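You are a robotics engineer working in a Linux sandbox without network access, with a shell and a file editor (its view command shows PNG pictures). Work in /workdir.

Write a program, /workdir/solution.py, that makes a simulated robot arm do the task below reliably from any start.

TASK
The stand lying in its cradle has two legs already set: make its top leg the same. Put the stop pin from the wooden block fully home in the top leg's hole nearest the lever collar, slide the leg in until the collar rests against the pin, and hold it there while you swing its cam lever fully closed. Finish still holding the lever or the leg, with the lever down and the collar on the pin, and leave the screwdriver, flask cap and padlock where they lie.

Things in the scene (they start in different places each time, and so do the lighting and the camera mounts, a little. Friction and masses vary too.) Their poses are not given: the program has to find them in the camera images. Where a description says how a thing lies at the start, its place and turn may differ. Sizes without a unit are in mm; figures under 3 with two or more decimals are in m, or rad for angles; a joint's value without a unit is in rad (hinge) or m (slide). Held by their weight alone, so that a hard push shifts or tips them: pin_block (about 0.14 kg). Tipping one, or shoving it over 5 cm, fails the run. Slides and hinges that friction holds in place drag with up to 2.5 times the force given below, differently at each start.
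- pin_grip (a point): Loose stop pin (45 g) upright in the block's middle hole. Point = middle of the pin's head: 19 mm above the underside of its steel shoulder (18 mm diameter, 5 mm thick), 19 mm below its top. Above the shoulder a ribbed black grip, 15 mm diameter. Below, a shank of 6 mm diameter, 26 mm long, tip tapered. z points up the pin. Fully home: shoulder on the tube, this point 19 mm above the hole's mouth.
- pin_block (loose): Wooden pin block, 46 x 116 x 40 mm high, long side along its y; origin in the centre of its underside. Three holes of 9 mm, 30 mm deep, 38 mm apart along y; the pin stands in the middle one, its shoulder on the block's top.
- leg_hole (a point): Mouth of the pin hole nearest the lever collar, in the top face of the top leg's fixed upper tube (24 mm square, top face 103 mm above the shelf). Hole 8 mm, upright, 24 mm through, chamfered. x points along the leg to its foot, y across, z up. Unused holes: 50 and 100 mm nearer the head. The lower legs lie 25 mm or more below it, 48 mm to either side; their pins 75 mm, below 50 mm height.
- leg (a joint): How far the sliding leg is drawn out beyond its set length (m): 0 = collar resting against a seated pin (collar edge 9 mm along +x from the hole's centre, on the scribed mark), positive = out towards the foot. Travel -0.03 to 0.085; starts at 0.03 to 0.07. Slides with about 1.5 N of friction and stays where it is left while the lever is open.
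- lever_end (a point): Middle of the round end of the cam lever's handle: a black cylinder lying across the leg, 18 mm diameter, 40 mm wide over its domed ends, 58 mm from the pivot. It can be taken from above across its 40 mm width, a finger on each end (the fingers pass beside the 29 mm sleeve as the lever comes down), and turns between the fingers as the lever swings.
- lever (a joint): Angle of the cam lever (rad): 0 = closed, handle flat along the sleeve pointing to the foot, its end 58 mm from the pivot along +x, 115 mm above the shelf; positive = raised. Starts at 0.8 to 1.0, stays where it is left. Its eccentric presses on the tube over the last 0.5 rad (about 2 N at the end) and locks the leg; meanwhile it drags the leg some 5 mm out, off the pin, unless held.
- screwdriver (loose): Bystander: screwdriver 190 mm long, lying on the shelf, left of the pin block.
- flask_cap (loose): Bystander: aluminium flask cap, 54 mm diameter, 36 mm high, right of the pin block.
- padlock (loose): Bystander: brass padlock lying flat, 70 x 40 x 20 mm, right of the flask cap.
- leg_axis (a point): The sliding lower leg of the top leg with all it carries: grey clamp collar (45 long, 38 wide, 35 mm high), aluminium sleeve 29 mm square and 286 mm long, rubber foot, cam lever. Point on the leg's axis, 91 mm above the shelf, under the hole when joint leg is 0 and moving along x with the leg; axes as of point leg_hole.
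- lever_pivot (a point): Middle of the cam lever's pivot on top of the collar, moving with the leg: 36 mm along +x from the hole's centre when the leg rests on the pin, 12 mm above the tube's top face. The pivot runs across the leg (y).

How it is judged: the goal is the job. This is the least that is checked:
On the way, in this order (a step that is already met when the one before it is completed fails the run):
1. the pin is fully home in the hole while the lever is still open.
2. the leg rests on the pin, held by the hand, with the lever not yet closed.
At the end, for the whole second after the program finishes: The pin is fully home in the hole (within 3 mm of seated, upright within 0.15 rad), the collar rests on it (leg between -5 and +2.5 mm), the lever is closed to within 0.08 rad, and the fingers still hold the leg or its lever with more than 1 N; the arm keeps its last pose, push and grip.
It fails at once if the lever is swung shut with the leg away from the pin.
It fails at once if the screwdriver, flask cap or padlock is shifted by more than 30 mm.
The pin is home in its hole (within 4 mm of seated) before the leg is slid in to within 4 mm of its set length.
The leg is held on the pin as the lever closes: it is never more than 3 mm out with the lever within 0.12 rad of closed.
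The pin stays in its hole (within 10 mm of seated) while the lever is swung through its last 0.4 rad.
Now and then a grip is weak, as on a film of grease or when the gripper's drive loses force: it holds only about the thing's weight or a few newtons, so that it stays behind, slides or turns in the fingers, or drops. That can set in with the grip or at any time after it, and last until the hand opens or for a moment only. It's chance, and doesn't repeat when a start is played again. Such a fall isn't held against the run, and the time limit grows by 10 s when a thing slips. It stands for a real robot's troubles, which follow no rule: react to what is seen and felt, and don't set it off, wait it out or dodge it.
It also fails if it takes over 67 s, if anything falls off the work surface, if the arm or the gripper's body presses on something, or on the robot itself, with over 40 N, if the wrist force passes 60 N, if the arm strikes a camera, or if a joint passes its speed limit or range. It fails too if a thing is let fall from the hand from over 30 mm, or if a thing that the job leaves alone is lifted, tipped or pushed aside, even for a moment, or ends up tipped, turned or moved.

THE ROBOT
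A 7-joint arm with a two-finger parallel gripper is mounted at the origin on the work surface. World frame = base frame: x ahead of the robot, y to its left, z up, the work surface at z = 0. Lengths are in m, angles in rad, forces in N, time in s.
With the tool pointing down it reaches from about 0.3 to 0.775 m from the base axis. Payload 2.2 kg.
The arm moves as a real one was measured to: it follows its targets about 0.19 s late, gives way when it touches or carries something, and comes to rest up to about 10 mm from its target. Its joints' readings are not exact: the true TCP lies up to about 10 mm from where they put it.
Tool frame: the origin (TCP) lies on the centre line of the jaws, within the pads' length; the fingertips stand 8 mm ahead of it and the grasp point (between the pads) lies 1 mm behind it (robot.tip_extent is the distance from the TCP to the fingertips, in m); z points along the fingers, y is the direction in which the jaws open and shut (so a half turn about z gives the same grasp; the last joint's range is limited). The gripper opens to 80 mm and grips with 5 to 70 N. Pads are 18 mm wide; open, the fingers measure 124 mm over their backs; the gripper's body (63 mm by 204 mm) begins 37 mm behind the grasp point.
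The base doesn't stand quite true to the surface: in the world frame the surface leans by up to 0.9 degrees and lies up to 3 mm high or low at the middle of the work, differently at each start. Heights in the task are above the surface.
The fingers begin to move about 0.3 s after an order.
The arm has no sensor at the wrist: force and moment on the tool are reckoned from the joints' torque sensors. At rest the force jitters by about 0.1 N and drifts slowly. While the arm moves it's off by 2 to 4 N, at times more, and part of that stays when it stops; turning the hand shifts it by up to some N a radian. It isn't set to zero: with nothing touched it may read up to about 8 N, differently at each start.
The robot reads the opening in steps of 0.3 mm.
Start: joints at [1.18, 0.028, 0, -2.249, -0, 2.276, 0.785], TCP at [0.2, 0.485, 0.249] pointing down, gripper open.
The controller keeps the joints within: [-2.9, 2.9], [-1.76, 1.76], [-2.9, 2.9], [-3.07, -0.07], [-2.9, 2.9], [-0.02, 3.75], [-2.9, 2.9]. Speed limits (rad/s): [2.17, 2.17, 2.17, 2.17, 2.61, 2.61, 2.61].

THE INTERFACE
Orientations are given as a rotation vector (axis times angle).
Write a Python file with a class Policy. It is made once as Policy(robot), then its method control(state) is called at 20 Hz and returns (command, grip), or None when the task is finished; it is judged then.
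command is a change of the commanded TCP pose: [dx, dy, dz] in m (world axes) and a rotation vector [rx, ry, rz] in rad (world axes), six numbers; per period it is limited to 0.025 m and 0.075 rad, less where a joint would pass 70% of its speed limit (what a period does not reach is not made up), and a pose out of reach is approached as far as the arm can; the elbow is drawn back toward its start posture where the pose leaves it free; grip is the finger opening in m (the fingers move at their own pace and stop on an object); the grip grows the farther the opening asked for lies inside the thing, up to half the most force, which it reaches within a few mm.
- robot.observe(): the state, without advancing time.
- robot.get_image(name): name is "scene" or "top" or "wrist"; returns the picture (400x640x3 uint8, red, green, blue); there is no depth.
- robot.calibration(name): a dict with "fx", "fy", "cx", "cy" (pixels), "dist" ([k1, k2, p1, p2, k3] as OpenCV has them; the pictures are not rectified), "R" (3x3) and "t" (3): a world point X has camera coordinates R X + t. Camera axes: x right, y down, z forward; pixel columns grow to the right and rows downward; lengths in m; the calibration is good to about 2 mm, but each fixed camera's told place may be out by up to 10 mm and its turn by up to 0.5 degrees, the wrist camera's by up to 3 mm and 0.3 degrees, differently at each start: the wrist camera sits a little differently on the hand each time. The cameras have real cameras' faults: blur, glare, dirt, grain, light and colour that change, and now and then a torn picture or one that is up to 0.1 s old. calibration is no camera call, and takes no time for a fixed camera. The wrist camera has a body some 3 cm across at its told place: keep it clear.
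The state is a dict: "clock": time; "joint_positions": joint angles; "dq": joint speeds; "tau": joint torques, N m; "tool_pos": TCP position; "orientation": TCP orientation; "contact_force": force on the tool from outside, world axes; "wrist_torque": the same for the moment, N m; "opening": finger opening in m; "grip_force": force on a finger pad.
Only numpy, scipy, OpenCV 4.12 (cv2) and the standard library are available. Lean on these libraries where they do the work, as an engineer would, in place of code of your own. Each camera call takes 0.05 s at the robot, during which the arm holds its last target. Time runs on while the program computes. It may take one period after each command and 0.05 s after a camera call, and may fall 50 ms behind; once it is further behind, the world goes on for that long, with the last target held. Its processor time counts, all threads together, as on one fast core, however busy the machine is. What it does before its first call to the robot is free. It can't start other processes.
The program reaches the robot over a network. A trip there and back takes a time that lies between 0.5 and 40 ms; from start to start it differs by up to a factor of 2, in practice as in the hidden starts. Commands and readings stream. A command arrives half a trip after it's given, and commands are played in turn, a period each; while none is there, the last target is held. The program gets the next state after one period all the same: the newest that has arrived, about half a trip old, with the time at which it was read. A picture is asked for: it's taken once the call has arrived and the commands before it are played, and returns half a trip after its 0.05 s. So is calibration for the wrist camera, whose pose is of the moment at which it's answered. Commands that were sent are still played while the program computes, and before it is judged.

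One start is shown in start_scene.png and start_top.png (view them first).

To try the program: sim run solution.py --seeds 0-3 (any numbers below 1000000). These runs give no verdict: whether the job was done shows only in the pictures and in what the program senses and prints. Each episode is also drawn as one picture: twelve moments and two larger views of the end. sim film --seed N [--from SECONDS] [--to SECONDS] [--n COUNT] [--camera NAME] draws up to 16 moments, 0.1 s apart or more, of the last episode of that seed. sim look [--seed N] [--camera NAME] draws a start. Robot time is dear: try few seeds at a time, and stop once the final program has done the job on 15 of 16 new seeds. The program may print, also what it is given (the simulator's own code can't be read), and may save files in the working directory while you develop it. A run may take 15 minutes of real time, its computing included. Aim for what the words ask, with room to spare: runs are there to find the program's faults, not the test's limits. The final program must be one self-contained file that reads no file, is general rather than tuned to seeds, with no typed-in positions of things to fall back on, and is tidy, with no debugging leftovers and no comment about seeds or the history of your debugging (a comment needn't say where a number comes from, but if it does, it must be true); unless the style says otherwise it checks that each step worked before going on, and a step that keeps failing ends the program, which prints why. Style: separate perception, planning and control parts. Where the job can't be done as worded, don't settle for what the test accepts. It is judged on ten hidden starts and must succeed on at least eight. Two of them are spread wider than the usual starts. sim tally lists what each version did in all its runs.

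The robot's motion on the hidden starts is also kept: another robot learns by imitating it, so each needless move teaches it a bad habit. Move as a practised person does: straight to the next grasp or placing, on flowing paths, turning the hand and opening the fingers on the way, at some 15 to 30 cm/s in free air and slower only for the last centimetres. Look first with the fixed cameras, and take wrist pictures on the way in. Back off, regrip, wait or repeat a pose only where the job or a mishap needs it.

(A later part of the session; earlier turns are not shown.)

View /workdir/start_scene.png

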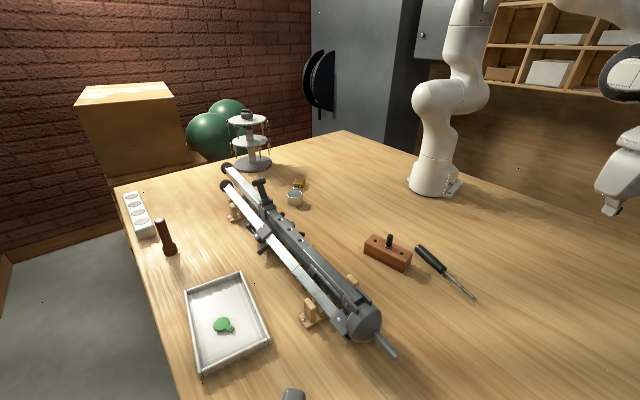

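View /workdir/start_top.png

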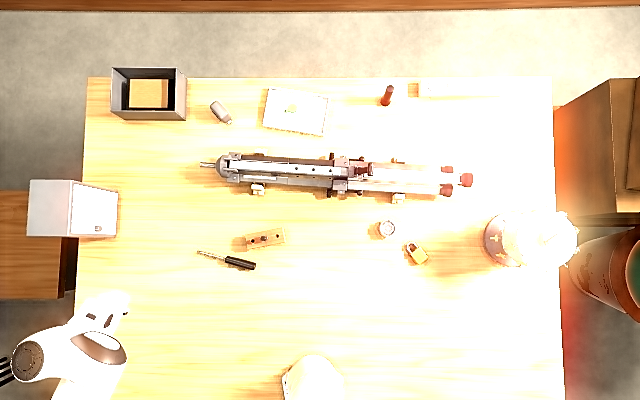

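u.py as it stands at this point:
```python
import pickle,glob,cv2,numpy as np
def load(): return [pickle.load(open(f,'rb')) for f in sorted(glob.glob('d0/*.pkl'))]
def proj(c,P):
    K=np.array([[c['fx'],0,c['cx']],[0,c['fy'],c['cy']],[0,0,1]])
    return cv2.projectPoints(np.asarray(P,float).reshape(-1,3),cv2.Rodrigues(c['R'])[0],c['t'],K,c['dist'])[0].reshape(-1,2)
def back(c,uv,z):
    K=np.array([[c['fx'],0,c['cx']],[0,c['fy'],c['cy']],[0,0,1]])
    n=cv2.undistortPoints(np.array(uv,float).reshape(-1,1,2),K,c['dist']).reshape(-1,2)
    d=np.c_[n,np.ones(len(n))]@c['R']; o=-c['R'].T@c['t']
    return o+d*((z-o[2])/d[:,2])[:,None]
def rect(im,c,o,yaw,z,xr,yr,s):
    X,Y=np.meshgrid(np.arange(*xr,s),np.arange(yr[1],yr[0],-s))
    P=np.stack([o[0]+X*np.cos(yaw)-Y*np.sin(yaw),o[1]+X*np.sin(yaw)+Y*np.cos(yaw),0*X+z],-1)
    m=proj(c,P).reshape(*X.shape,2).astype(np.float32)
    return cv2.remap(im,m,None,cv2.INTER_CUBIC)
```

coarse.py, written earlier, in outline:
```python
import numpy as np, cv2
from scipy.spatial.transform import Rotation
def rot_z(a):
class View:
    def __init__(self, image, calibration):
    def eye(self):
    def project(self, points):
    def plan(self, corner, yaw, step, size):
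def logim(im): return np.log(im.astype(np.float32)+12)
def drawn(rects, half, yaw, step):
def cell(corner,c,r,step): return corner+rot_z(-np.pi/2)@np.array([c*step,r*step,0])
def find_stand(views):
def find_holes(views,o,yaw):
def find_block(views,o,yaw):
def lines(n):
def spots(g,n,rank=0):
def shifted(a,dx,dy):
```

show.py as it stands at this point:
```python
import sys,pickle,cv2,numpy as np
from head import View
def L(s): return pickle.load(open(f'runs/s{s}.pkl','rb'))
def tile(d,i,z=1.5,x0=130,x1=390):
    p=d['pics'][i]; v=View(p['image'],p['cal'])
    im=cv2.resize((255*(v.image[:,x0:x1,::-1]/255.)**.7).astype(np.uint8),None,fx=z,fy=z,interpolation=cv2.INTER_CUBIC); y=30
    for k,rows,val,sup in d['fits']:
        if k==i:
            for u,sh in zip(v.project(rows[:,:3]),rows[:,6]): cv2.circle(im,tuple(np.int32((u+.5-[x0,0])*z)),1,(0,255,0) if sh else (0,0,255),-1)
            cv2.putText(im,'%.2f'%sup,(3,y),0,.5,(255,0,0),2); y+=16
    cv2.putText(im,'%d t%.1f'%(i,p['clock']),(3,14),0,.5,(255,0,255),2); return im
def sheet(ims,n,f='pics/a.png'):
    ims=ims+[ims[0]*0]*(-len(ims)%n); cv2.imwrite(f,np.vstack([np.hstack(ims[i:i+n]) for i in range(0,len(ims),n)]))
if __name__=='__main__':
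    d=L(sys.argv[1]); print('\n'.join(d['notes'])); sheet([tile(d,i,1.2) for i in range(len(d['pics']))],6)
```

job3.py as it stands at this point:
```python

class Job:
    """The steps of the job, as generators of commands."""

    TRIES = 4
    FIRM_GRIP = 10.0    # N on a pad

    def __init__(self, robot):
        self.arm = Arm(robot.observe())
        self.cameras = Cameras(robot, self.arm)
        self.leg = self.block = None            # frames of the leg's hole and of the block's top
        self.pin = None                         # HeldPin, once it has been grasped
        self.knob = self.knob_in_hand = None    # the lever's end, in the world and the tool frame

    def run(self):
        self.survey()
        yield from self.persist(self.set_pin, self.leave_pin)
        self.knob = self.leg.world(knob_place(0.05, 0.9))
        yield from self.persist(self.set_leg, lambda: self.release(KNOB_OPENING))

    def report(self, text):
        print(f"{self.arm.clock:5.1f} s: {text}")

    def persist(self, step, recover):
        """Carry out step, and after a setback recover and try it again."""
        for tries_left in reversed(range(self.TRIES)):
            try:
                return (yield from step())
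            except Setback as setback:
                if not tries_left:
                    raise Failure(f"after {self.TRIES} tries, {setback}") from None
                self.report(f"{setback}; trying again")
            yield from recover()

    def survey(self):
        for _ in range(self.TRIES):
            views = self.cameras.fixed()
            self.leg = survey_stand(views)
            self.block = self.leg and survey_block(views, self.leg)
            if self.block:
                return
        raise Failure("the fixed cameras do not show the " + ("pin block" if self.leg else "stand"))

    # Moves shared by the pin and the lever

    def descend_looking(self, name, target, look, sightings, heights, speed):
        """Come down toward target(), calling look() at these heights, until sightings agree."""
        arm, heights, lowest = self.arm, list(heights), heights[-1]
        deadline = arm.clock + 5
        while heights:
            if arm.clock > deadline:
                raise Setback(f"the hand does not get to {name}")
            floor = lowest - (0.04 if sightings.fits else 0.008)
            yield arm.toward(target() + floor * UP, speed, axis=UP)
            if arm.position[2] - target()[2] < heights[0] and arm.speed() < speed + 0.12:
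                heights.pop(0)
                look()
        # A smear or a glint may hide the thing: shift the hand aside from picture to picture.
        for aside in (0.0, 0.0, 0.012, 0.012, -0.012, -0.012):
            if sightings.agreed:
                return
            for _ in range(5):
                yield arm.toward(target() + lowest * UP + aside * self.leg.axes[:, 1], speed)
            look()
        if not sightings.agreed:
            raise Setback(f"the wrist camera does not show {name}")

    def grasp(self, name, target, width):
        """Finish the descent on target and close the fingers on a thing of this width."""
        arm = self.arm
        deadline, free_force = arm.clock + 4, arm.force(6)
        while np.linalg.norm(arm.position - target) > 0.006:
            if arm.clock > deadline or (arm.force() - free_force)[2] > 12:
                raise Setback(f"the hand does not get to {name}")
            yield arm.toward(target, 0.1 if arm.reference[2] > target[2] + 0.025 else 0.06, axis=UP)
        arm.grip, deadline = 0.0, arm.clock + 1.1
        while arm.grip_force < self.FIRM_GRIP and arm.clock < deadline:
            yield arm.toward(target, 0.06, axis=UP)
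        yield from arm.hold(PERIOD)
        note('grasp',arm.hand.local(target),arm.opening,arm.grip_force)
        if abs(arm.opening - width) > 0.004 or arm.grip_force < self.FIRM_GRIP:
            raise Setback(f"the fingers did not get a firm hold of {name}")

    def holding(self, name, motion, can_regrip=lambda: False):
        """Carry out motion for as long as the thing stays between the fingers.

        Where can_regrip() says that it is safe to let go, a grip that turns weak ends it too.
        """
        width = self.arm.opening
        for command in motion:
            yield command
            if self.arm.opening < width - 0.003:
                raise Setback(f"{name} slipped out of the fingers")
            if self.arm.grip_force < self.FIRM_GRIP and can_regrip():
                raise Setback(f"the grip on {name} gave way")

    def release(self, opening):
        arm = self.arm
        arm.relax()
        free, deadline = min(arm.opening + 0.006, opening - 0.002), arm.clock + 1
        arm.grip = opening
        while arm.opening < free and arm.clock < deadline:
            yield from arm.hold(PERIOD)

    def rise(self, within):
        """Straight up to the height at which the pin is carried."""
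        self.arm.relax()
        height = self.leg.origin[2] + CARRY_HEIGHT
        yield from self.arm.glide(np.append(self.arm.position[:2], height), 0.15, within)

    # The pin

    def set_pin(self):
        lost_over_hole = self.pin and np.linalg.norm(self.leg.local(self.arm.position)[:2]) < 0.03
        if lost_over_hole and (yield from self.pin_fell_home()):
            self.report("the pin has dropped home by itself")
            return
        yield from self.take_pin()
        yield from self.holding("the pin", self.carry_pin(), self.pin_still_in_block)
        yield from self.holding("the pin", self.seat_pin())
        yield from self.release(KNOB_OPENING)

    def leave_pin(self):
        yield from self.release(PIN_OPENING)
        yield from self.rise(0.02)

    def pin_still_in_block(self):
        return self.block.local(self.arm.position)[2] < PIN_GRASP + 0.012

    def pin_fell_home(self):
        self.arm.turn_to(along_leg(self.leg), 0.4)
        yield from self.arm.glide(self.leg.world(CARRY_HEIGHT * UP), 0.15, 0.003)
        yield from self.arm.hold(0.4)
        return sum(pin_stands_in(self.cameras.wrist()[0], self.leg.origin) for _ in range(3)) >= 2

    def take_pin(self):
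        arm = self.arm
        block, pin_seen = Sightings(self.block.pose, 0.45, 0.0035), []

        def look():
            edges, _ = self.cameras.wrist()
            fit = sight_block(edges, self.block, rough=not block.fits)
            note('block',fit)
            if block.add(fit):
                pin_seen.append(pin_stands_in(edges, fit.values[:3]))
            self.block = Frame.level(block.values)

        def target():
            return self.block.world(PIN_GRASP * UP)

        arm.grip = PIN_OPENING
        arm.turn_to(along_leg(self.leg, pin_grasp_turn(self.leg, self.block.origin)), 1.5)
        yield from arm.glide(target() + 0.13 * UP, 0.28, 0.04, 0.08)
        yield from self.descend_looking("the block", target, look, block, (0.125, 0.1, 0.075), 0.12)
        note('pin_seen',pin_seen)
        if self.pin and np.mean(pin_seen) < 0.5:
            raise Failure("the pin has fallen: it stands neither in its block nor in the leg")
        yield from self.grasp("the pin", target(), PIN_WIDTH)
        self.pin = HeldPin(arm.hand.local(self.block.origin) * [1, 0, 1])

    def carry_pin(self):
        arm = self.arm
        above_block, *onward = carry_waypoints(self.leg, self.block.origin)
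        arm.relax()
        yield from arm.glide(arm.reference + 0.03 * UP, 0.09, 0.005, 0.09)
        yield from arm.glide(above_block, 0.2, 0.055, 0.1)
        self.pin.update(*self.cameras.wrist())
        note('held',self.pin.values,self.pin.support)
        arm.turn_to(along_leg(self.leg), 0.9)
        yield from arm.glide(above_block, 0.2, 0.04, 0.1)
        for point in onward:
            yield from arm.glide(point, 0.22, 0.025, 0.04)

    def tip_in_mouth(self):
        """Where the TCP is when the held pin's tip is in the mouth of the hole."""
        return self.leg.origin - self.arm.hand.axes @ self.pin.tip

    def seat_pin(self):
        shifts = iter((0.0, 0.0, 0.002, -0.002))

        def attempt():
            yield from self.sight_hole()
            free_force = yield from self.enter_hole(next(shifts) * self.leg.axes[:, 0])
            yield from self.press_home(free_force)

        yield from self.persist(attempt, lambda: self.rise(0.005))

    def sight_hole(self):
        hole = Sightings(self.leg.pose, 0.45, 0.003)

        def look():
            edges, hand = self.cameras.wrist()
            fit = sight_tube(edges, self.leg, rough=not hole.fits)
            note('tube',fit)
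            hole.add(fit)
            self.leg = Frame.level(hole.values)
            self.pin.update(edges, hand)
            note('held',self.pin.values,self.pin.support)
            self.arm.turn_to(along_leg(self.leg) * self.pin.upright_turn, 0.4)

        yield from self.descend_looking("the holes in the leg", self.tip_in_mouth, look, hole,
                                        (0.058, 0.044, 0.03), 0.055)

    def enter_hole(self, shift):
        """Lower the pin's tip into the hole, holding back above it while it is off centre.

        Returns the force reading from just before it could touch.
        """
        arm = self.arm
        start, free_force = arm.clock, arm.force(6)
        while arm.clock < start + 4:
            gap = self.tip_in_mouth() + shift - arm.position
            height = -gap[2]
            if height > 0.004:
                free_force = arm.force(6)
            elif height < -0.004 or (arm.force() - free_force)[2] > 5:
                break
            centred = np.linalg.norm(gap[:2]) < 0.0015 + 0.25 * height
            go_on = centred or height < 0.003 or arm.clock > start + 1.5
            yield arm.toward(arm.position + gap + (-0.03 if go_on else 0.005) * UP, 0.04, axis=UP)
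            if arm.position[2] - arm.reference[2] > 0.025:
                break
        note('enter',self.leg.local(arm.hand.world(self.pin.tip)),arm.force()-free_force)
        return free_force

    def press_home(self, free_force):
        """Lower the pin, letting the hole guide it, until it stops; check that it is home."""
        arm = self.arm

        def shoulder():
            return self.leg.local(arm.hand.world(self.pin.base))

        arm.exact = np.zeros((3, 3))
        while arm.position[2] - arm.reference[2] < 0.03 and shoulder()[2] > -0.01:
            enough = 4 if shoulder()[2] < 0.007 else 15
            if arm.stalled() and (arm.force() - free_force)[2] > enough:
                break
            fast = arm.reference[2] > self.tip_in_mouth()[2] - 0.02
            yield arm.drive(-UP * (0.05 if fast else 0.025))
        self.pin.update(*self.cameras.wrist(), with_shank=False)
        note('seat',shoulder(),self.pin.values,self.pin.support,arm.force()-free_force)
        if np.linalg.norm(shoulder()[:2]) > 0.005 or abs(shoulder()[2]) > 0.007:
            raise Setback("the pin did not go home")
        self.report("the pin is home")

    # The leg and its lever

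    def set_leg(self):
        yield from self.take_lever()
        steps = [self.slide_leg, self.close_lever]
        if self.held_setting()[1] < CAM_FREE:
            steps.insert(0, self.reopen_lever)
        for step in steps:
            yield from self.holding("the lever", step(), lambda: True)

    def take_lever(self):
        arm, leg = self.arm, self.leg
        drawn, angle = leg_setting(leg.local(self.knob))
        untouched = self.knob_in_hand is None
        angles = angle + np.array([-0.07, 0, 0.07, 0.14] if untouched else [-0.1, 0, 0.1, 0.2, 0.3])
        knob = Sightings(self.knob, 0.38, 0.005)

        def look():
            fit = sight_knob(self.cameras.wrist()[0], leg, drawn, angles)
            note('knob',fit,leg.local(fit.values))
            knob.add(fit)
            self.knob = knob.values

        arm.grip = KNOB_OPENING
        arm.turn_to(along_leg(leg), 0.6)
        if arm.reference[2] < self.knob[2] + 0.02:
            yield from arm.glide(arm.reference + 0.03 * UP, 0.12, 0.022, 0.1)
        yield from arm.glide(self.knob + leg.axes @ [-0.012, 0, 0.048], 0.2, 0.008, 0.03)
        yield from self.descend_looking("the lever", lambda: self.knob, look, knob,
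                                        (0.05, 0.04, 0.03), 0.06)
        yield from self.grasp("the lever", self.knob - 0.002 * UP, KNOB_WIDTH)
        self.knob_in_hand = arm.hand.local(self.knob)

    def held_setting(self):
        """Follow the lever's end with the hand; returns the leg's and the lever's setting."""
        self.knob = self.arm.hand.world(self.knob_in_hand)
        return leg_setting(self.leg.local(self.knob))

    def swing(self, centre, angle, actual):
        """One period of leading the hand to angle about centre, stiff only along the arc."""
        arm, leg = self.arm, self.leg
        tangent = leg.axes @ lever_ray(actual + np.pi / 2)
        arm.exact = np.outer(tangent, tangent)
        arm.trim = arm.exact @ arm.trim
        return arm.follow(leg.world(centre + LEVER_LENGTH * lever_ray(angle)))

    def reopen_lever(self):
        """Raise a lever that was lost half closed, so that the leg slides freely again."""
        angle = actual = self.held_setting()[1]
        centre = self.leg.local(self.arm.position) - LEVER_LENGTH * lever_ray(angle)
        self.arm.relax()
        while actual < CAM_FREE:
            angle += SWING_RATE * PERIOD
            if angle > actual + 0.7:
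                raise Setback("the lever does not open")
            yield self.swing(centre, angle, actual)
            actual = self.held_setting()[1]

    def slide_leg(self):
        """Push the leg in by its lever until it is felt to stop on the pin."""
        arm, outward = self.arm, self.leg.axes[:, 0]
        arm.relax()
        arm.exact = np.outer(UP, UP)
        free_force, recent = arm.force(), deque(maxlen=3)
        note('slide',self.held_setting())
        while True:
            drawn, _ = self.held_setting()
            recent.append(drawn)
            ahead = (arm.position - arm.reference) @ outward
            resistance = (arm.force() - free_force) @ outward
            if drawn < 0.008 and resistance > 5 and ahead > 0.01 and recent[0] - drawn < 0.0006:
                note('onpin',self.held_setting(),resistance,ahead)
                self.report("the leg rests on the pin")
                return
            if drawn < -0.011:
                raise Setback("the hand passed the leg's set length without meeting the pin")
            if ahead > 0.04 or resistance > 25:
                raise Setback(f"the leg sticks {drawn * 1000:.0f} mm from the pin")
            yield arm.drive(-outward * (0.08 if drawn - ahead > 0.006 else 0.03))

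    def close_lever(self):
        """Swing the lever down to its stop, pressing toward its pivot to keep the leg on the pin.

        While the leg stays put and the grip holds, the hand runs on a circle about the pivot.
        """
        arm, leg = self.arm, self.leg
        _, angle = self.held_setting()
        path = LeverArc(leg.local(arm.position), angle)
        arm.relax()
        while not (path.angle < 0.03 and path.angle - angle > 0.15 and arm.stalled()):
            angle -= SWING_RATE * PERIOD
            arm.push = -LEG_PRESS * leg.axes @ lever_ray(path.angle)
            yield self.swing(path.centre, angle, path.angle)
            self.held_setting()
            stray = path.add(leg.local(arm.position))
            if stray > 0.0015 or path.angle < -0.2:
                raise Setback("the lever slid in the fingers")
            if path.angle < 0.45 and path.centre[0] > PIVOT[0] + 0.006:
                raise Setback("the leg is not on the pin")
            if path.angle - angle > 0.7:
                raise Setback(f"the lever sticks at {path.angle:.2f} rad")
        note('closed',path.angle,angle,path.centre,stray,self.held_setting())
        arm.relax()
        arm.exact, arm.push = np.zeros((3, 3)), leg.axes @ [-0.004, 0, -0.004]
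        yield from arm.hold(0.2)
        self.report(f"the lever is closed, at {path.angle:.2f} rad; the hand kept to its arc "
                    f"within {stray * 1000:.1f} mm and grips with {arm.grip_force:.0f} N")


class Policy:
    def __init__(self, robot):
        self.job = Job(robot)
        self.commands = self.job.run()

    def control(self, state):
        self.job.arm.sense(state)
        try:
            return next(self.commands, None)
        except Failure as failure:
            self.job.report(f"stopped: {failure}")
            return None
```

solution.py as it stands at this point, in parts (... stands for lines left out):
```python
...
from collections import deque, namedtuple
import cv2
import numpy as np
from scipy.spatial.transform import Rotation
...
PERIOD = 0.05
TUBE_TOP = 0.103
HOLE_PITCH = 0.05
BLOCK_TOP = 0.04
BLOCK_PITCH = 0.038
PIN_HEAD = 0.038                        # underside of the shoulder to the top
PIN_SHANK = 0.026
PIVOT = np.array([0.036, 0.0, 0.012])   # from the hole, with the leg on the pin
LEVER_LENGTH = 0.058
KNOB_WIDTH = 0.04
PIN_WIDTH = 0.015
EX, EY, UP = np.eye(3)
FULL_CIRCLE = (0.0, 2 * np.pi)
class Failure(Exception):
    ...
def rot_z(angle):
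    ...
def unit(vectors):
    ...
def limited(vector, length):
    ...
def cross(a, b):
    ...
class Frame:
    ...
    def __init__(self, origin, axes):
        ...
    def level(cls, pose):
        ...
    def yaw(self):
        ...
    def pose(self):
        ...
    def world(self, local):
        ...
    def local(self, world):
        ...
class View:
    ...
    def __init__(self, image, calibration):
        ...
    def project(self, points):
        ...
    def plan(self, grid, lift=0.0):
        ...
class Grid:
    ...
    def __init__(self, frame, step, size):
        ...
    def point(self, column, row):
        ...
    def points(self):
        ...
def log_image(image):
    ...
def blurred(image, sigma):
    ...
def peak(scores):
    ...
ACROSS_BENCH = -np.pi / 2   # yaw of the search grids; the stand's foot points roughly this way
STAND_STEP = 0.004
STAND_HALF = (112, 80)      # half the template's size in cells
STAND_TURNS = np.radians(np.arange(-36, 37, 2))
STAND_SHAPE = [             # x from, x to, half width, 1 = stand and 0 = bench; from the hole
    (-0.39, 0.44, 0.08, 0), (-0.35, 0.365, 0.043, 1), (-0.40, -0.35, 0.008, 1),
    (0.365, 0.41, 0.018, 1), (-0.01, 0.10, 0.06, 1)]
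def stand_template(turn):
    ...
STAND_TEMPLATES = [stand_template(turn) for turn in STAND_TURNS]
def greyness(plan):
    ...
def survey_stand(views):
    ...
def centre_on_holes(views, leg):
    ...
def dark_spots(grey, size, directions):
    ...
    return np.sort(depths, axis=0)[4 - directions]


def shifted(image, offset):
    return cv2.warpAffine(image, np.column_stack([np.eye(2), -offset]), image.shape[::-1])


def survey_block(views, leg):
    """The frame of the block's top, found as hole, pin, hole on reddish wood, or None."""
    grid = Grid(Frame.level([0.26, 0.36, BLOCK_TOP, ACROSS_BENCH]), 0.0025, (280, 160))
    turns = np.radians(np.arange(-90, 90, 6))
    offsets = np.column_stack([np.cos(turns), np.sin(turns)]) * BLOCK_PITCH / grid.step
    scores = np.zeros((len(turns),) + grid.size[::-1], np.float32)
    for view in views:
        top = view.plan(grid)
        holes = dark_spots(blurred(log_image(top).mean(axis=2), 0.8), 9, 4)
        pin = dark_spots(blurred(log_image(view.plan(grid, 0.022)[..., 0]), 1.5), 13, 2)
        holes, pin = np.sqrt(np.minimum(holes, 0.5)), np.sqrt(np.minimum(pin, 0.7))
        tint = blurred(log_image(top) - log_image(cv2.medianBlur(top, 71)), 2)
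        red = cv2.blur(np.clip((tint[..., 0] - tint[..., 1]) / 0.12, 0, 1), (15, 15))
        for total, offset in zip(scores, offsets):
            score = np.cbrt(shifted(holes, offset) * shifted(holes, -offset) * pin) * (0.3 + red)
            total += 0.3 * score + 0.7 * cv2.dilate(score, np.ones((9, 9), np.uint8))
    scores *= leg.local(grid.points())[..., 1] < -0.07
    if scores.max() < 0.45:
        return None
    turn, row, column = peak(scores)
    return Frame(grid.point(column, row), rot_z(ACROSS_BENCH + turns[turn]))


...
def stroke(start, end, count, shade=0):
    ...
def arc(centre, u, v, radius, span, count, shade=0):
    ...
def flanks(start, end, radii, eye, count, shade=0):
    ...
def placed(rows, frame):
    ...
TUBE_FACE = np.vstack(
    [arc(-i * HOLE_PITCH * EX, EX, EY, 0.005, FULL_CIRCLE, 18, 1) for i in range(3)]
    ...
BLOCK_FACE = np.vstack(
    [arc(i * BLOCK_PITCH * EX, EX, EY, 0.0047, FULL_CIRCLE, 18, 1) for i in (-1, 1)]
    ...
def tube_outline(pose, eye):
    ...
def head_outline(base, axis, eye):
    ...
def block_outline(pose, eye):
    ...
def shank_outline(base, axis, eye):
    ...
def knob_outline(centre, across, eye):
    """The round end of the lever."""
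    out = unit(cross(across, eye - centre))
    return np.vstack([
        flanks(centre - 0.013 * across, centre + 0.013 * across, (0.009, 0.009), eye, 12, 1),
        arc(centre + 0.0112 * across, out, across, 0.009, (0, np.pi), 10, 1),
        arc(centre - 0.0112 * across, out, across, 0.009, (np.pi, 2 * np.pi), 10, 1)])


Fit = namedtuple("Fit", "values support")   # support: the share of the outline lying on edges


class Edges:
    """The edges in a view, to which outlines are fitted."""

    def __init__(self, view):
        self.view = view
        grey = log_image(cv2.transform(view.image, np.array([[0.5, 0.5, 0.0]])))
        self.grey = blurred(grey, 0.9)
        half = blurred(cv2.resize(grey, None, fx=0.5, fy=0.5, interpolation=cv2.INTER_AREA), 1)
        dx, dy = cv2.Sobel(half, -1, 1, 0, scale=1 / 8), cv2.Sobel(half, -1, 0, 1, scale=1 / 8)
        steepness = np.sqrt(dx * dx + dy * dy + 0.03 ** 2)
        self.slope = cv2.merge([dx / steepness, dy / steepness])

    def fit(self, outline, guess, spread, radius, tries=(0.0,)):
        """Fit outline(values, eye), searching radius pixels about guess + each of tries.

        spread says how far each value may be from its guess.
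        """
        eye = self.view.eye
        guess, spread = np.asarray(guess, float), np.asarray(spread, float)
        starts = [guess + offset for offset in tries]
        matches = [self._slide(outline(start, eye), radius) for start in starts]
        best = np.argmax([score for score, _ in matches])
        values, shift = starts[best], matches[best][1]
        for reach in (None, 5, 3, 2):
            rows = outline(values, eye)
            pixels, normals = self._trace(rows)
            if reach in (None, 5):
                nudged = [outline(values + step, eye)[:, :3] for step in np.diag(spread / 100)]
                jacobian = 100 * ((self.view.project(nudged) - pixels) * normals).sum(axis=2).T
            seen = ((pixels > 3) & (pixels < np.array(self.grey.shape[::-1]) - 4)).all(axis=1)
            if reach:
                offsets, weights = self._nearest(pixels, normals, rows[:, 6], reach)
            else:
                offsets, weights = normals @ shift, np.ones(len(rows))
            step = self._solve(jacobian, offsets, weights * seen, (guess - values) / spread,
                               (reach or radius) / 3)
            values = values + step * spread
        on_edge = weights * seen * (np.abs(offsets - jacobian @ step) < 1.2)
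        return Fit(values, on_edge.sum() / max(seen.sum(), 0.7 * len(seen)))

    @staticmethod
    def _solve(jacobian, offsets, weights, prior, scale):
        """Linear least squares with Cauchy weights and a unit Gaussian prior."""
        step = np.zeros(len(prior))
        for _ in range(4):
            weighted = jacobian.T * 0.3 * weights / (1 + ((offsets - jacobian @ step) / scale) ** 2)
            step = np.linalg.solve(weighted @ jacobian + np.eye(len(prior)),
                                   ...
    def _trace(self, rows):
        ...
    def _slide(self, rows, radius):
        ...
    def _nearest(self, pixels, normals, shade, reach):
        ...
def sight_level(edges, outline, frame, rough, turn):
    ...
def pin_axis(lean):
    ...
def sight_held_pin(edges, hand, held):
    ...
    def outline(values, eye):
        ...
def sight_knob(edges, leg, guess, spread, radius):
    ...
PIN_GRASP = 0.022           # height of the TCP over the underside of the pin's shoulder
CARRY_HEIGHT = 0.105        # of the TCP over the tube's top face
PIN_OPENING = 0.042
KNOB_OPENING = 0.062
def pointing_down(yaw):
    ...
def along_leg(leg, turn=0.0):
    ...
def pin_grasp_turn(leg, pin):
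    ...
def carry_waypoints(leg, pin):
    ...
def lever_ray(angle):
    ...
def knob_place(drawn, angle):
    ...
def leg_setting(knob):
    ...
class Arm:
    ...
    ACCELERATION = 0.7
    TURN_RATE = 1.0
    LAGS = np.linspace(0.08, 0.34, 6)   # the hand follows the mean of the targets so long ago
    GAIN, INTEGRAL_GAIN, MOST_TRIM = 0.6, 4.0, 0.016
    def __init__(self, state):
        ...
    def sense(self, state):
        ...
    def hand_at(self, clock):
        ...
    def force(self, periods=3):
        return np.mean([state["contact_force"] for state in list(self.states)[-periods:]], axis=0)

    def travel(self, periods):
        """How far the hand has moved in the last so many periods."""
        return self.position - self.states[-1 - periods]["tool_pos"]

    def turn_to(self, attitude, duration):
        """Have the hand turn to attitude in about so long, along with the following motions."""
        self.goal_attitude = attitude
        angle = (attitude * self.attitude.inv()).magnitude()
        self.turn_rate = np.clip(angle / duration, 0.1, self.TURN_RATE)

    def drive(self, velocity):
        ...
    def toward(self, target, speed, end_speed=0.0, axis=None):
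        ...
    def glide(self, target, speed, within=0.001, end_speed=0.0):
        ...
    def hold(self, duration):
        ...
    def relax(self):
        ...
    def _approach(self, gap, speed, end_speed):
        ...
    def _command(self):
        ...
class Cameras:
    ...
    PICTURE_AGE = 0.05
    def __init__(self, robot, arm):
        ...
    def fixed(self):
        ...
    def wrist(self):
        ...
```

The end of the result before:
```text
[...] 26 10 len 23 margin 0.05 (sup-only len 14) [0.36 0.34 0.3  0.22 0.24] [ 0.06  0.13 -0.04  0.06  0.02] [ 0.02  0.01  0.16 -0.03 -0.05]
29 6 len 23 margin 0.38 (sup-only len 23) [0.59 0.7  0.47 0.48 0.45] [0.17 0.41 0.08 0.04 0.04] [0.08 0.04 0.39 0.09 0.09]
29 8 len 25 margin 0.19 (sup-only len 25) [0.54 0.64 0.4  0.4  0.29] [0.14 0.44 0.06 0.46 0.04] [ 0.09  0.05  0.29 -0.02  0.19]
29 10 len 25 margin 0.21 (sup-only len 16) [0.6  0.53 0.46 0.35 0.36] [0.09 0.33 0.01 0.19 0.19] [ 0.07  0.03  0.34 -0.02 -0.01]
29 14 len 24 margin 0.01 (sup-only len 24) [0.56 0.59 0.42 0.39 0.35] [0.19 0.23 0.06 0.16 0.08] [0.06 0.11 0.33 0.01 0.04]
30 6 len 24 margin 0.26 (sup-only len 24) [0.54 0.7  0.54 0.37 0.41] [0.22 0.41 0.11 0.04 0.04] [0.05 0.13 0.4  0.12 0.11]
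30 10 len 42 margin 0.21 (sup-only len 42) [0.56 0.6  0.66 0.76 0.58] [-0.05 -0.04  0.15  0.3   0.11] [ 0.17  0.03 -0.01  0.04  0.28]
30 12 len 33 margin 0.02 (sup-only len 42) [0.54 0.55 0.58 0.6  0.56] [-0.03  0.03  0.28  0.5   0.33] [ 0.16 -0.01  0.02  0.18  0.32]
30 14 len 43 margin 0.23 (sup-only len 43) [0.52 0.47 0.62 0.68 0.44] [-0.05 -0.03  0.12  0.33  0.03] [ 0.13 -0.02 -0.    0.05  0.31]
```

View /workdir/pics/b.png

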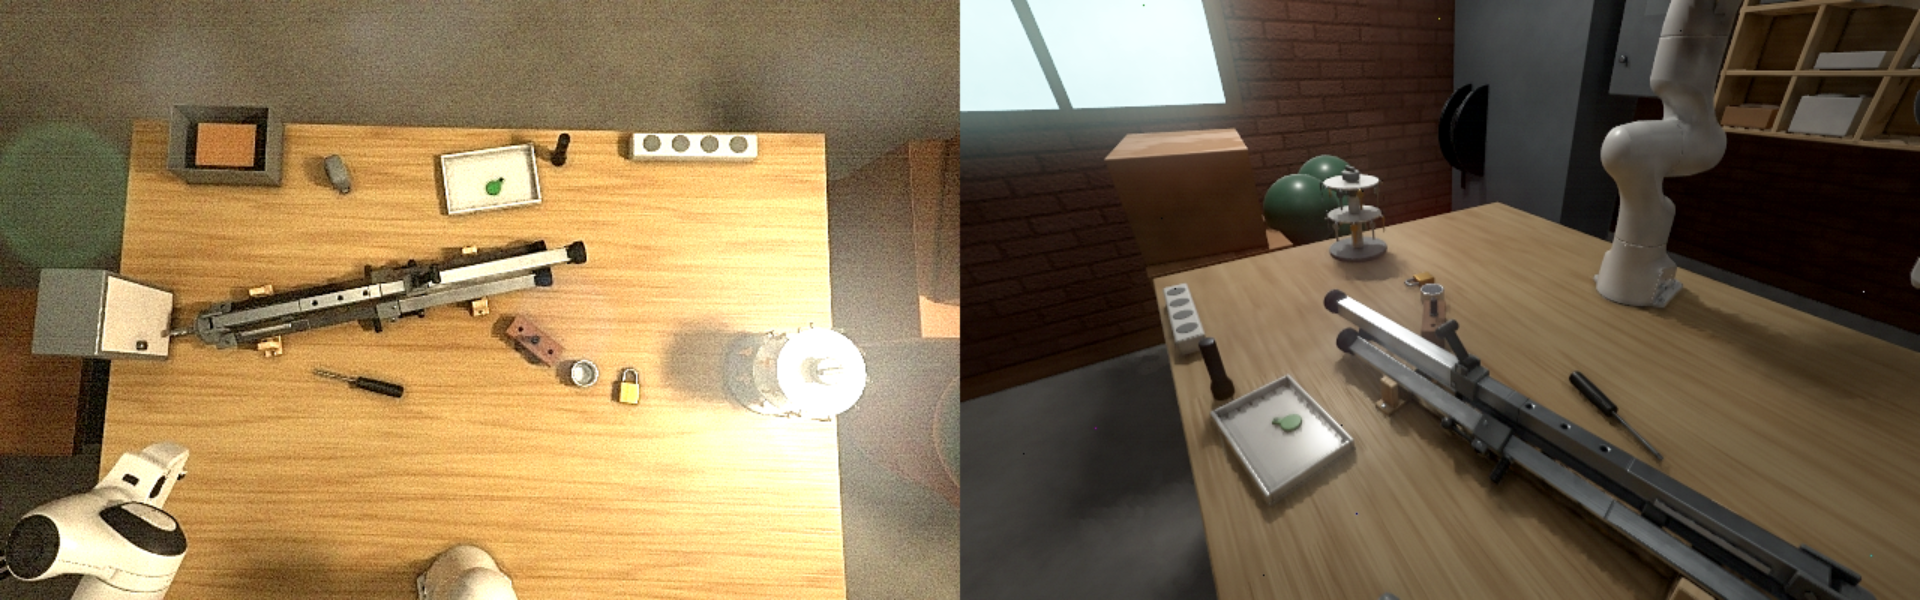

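```bash
cd /workdir; python3 - <<'E'
s=open('head.py').read()
def sub(a,b):
    global s
    assert a in s,a
    s=s.replace(a,b)
def rep(a,b,new):
    global s
    i=s.index(a); j=s.index(b,i); s=s[:i]+new+s[j:]
sub('''def survey_block(views, leg):
    """The frame of the block's top, found as hole, pin, hole on reddish wood, or None."""''','''def clear_of_stand(points, eye, leg):
    """Which points lie on the robot's side of the stand and are not hidden from eye by it."""
    points, eye = leg.local(points), leg.local(eye)
    slope = (eye[1] - points[..., 1]) / (eye[2] - points[..., 2])
    at_top_leg = points[..., 1] - slope * points[..., 2]
    return (points[..., 1] < -0.06) & (at_top_leg < -0.015)


def survey_block(views, leg):
    """Frames where the block's top may be, the likeliest first: hole, pin, hole on reddish wood."""''')
sub("        holes, pin = np.sqrt(np.minimum(holes, 0.5)), np.sqrt(np.minimum(pin, 0.7))\n","        holes, pin = np.sqrt(np.minimum(holes, 0.5)), np.sqrt(np.minimum(pin, 0.7))\n        holes *= clear_of_stand(grid.points(), view.eye, leg)\n")
rep("    scores *= leg.local","\n\n# ----",'''    frames = []
    while len(frames) < 3 and scores.max() > 0.3:
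        turn, row, column = peak(scores)
        frames.append(Frame(grid.point(column, row), rot_z(ACROSS_BENCH + turns[turn])))
        scores *= np.linalg.norm(grid.points() - frames[-1].origin, axis=2) > 0.05
    return frames
''')
sub('''    @staticmethod
    def _solve''','''    def shade(self, rows):
        """The mean brightness along an outline, on a log scale."""
        pixels = self.view.project(rows[None, :, :3]).astype(np.float32)
        return cv2.remap(self.grey, pixels, None, cv2.INTER_LINEAR,
                         borderMode=cv2.BORDER_REPLICATE).mean()

    @staticmethod
    def _solve''')
rep("    SLIDES = (","    SLIPS =","    RIB_PITCH = 0.008\n")
sub("        self.support = None\n","        self.seen = False\n")
rep("        first = self.support is None","class LeverArc",'''        def merit(fit):
            base, axis = self.base_and_axis(fit.values)
            return fit.support + shoulder_contrast(edges, hand.world(base), hand.axes @ axis)

        if self.seen:
            fit = edges.fit(outline, self.values, [0.0007, 0.0007, 0.001, 0.02], (4, 4))
        else:
            fit = edges.fit(outline, self.values, [0.002, 0.003, 0.0007, 0.02], (16, 8))
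        share = 0.5 if self.seen else 1.0
        if merit(fit) < 0.85:
            # It may have slipped. The ribs repeat, so each pitch gets a fit of its own.
            lengths = np.arange(0.012 + (self.values[2] - 0.012) % self.RIB_PITCH, 0.047,
                                self.RIB_PITCH)
            slipped = max((edges.fit(outline, [*self.values[:2], length, self.values[3]],
                                     [0.001, 0.002, 0.003, 0.1], (4 if self.seen else 14, 6),
                                     self.SLIPS) for length in lengths), key=merit)
            if merit(slipped) > max(merit(fit) + 0.12, 0.65):
                fit, share = slipped, 1.0
        if fit.support > 0.35:
            self.values = self.values + share * (fit.values - self.values)
            self.seen = True


''')
sub("class Sightings:",'''def shoulder_contrast(edges, base, axis):
    """High where a pin placed so has a bright shoulder with an evenly dark grip above it."""
    side = unit(cross(axis, edges.view.eye - base))

    def band(height, radius):
        return edges.shade(np.vstack([
            arc(base + (height + step) * axis, side, cross(axis, side), radius,
                (1.3 * np.pi, 1.7 * np.pi), 5) for step in (-0.0009, 0.0009)]))

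    shoulder, lower, upper = band(0.0018, 0.009), band(0.0085, 0.0075), band(0.0165, 0.0075)
    return np.clip(shoulder - lower, 0, 0.4) - max(lower - upper, 0)


class Sightings:''')
sub('''    def turn_to(''','''    def turn_left(self):
        return (self.goal_attitude * self.attitude.inv()).magnitude()

    def turn_to(''')
sub('''        angle = (attitude * self.attitude.inv()).magnitude()
        self.turn_rate = np.clip(angle / duration''','''        self.turn_rate = np.clip(self.turn_left() / duration''')
open('head.py','w').write(s)

s=open('job3.py').read()
s=s.replace(",self.pin.support","")
sub("        self.pin = None     ","        self.candidates, self.block_seen = [], False\n        self.grasp_attitude = None\n        self.pin = None     ")
rep("            self.block = self.leg and","        raise Failure(\"the fixed",'''            self.candidates = survey_block(views, self.leg) if self.leg else []
            if self.candidates:
                return
''')
rep("        block, pin_seen = Sightings","        def look",'''        if not self.block_seen:
            self.choose_block()
        block, pin_seen = Sightings(self.block.pose, 0.45, 0.0035), []

''')
sub("    def take_pin(self):",'''    def choose_block(self):
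        """Take the next of the places where the fixed cameras suppose the block to be."""
        self.block = self.candidates.pop(0)
        self.candidates.append(self.block)
        self.grasp_attitude = along_leg(self.leg, pin_grasp_turn(self.leg, self.block.origin))

    def take_pin(self):''')
rep("        arm.turn_to(along_leg(self.leg, pin_grasp_turn","        yield from self.descend_looking(\"the block",'''        arm.turn_to(self.grasp_attitude, 1.5)
        yield from arm.glide(target() + 0.13 * UP, 0.28, 0.04, 0.08)
        while arm.turn_left() > 0.4:
            yield arm.toward(target() + 0.13 * UP, 0.28)
''')
sub("        note('pin_seen',pin_seen)\n","        note('pin_seen',pin_seen)\n        self.block_seen = True\n")
sub("            go_on = centred or height","            go_on = (centred and arm.turn_left() < 0.1) or height")
open('job3.py','w').write(s)
E
cat > tc3.py <<'E'
from u import load
from head import *
import coarse,time
D=load(); S=[]
import head
pk=head.peak; sc=[]
def peak(x): sc.append(x.max()); return pk(x)
head.peak=peak
for i,d in enumerate(D):
    V=[View(*d[n]) for n in ('top','scene')]
    t=time.time();leg=survey_stand(V); sc.clear(); B=survey_block(V,leg); t=time.time()-t
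    old=coarse.find_block([coarse.View(*d[n]) for n in ('top','scene')],leg.origin,leg.yaw)[0]
    S.append(sc[0]); 
    if np.linalg.norm(old-B[0].origin)>.012 or sc[0]<1.5*(sc+[0])[1]: print(i,np.round(old,3),[np.round(b.origin[:2],3) for b in B],np.round(sc,2))
print(np.round(sorted(S)[:8],2),t)
E
python3 tc3.py
cat > th3.py <<'E'
from show import *
from head import *
np.set_printoptions(precision=1,suppress=True,linewidth=200)
for s,ii in [(s,(3,4,5,6,7)) for s in list(range(3,23))+[24,27]]+[(26,range(6,11)),(29,range(6,15)),(30,range(6,18))]:
    d=L(s); b=[f[2] for f in d['fits'] if len(f[1])==92][-1]; t=d['pics'][ii[0]]['clock']
    k=[k for k in range(1,len(d['log'])) if d['log'][k]['clock']<t and d['log'][k]['opening']<.016 and d['log'][k-1]['opening']>=.016][-1]; l=d['log'][k+1]
    pin=HeldPin(Frame(l['tool_pos'],Rotation.from_rotvec(l['orientation']).as_matrix()).local(b[:3])*[1,0,1]); o=[]
    for i in ii:
        p=d['pics'][i]; sh=not any(f[0]==i and len(f[1])==62 for f in d['fits']); pin.update(Edges(View(p['image'],p['cal'])),Frame(*p['hand']),sh); o.append(pin.tip*1e3)
    o=np.array(o); print(s,o[:,0],o[:,2])
E
python3 th3.py
```

```text
16 [0.49  0.095 0.04 ] [array([0.49 , 0.095]), array([0.42, 0.27]), array([0.415, 0.32 ])] [0.97 0.76 0.51]
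18 [0.425 0.068 0.04 ] [array([0.425, 0.068]), array([0.385, 0.197]), array([0.402, 0.245])] [0.98 0.74 0.52]
27 [0.468 0.027 0.04 ] [array([0.468, 0.027]), array([0.392, 0.205]), array([0.498, 0.087])] [1.01 0.74 0.45]
64 [ 0.433 -0.065  0.04 ] [array([ 0.433, -0.065]), array([ 0.43 , -0.015]), array([ 0.383, -0.27 ])] [1.26 1.   0.71]
65 [0.558 0.082 0.04 ] [array([0.558, 0.082]), array([0.402, 0.212]), array([0.4  , 0.268])] [1.12 0.85 0.56]
67 [ 0.552 -0.043  0.04 ] [array([ 0.552, -0.043]), array([0.633, 0.042]), array([ 0.625, -0.17 ])] [0.86 0.65 0.61]
70 [0.438 0.022 0.04 ] [array([0.438, 0.022]), array([0.435, 0.222]), array([0.44 , 0.272])] [1.15 0.88 0.52]
81 [ 0.435 -0.12   0.04 ] [array([ 0.435, -0.12 ]), array([0.432, 0.192]), array([ 0.452, -0.06 ])] [0.61 0.47 0.31]
94 [0.45 0.26 0.04] [array([ 0.508, -0.103]), array([ 0.478, -0.143]), array([ 0.53 , -0.057])] [0.59 0.4  0.4 ]
[0.59 0.61 0.86 0.86 0.89 0.97 0.98 0.98] 0.1416785717010498
3 [0.2 0.3 0.3 0.3 0.4] [48.7 48.7 48.7 48.7 48.7]
4 [0.4 0.6 0.6 0.5 0.4] [48.2 48.3 48.3 48.4 48.4]
5 [1.8 1.9 1.9 1.9 1.9] [46.7 46.7 46.7 46.7 46.2]
6 [1.3 1.3 1.4 1.5 1.6] [47.9 48.  47.9 47.8 47.8]
7 [1.6 1.9 2.1 2.2 2.3] [46.6 46.7 46.7 46.6 46.6]
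8 [2.4 2.6 2.6 2.5 2.8] [47.9 47.9 47.9 47.9 47.8]
9 [0.9 0.8 0.7 0.6 0.9] [48.  48.  48.1 48.1 48.2]
10 [1.5 1.8 1.9 1.9 2.1] [47.7 47.7 47.7 47.7 47.6]
11 [0.2 0.6 0.9 1.1 1.1] [47.3 47.3 47.2 47.2 47.2]
12 [1.6 1.7 1.6 1.5 1.6] [47.3 47.4 47.4 47.4 47.4]
13 [0.7 0.6 0.8 0.8 0.6] [47.7 47.8 47.9 47.9 47.9]
14 [0.7 0.5 0.6 0.4 0.4] [48.2 48.3 48.4 48.4 48.4]
15 [1.1 1.1 1.  1.2 1.2] [47.  47.  46.9 47.  47. ]
16 [0.4 0.6 0.7 0.6 0.5] [48.  48.1 48.1 48.1 48.1]
17 [1.1 1.2 1.3 1.1 1.1] [44.9 44.8 44.9 44.8 44.9]
18 [0.2 0.3 0.3 0.3 0.6] [47.4 47.4 47.4 47.4 47.3]
19 [0.6 0.9 0.9 0.9 1. ] [47.  47.  46.9 46.9 46.9]
20 [-1.7 -1.5 -1.6 -1.5 -1.3] [56.7 56.8 56.8 56.8 56.8]
21 [-0.1 -0.1 -0.1 -0.2 -0.1] [46.7 46.7 46.7 46.6 46.6]
22 [1.  1.2 1.3 1.1 0.9] [46.1 46.2 46.2 46.3 46.3]
24 [0.4 0.7 0.6 0.5 1.1] [47.  47.  47.  47.  47.9]
27 [0.6 0.9 0.8 0.8 0.9] [47.1 47.1 47.2 47.1 47.1]
26 [1.7 1.7 1.7 1.8 2. ] [48.  48.  48.1 48.3 48.3]
29 [1.  1.2 1.2 1.1 1.  1.  0.8 0.7 0.9] [48.2 48.2 48.1 48.2 48.2 48.3 48.3 48.3 48.3]
30 [ 0.4  0.3  0.2 -0.  -0.9 -0.9 -0.8 -0.5 -0.5 -0.7 -0.8 -0.4] [48.8 48.9 48.9 49.  68.4 68.4 68.4 68.4 68.4 68.4 68.5 68.4]
```

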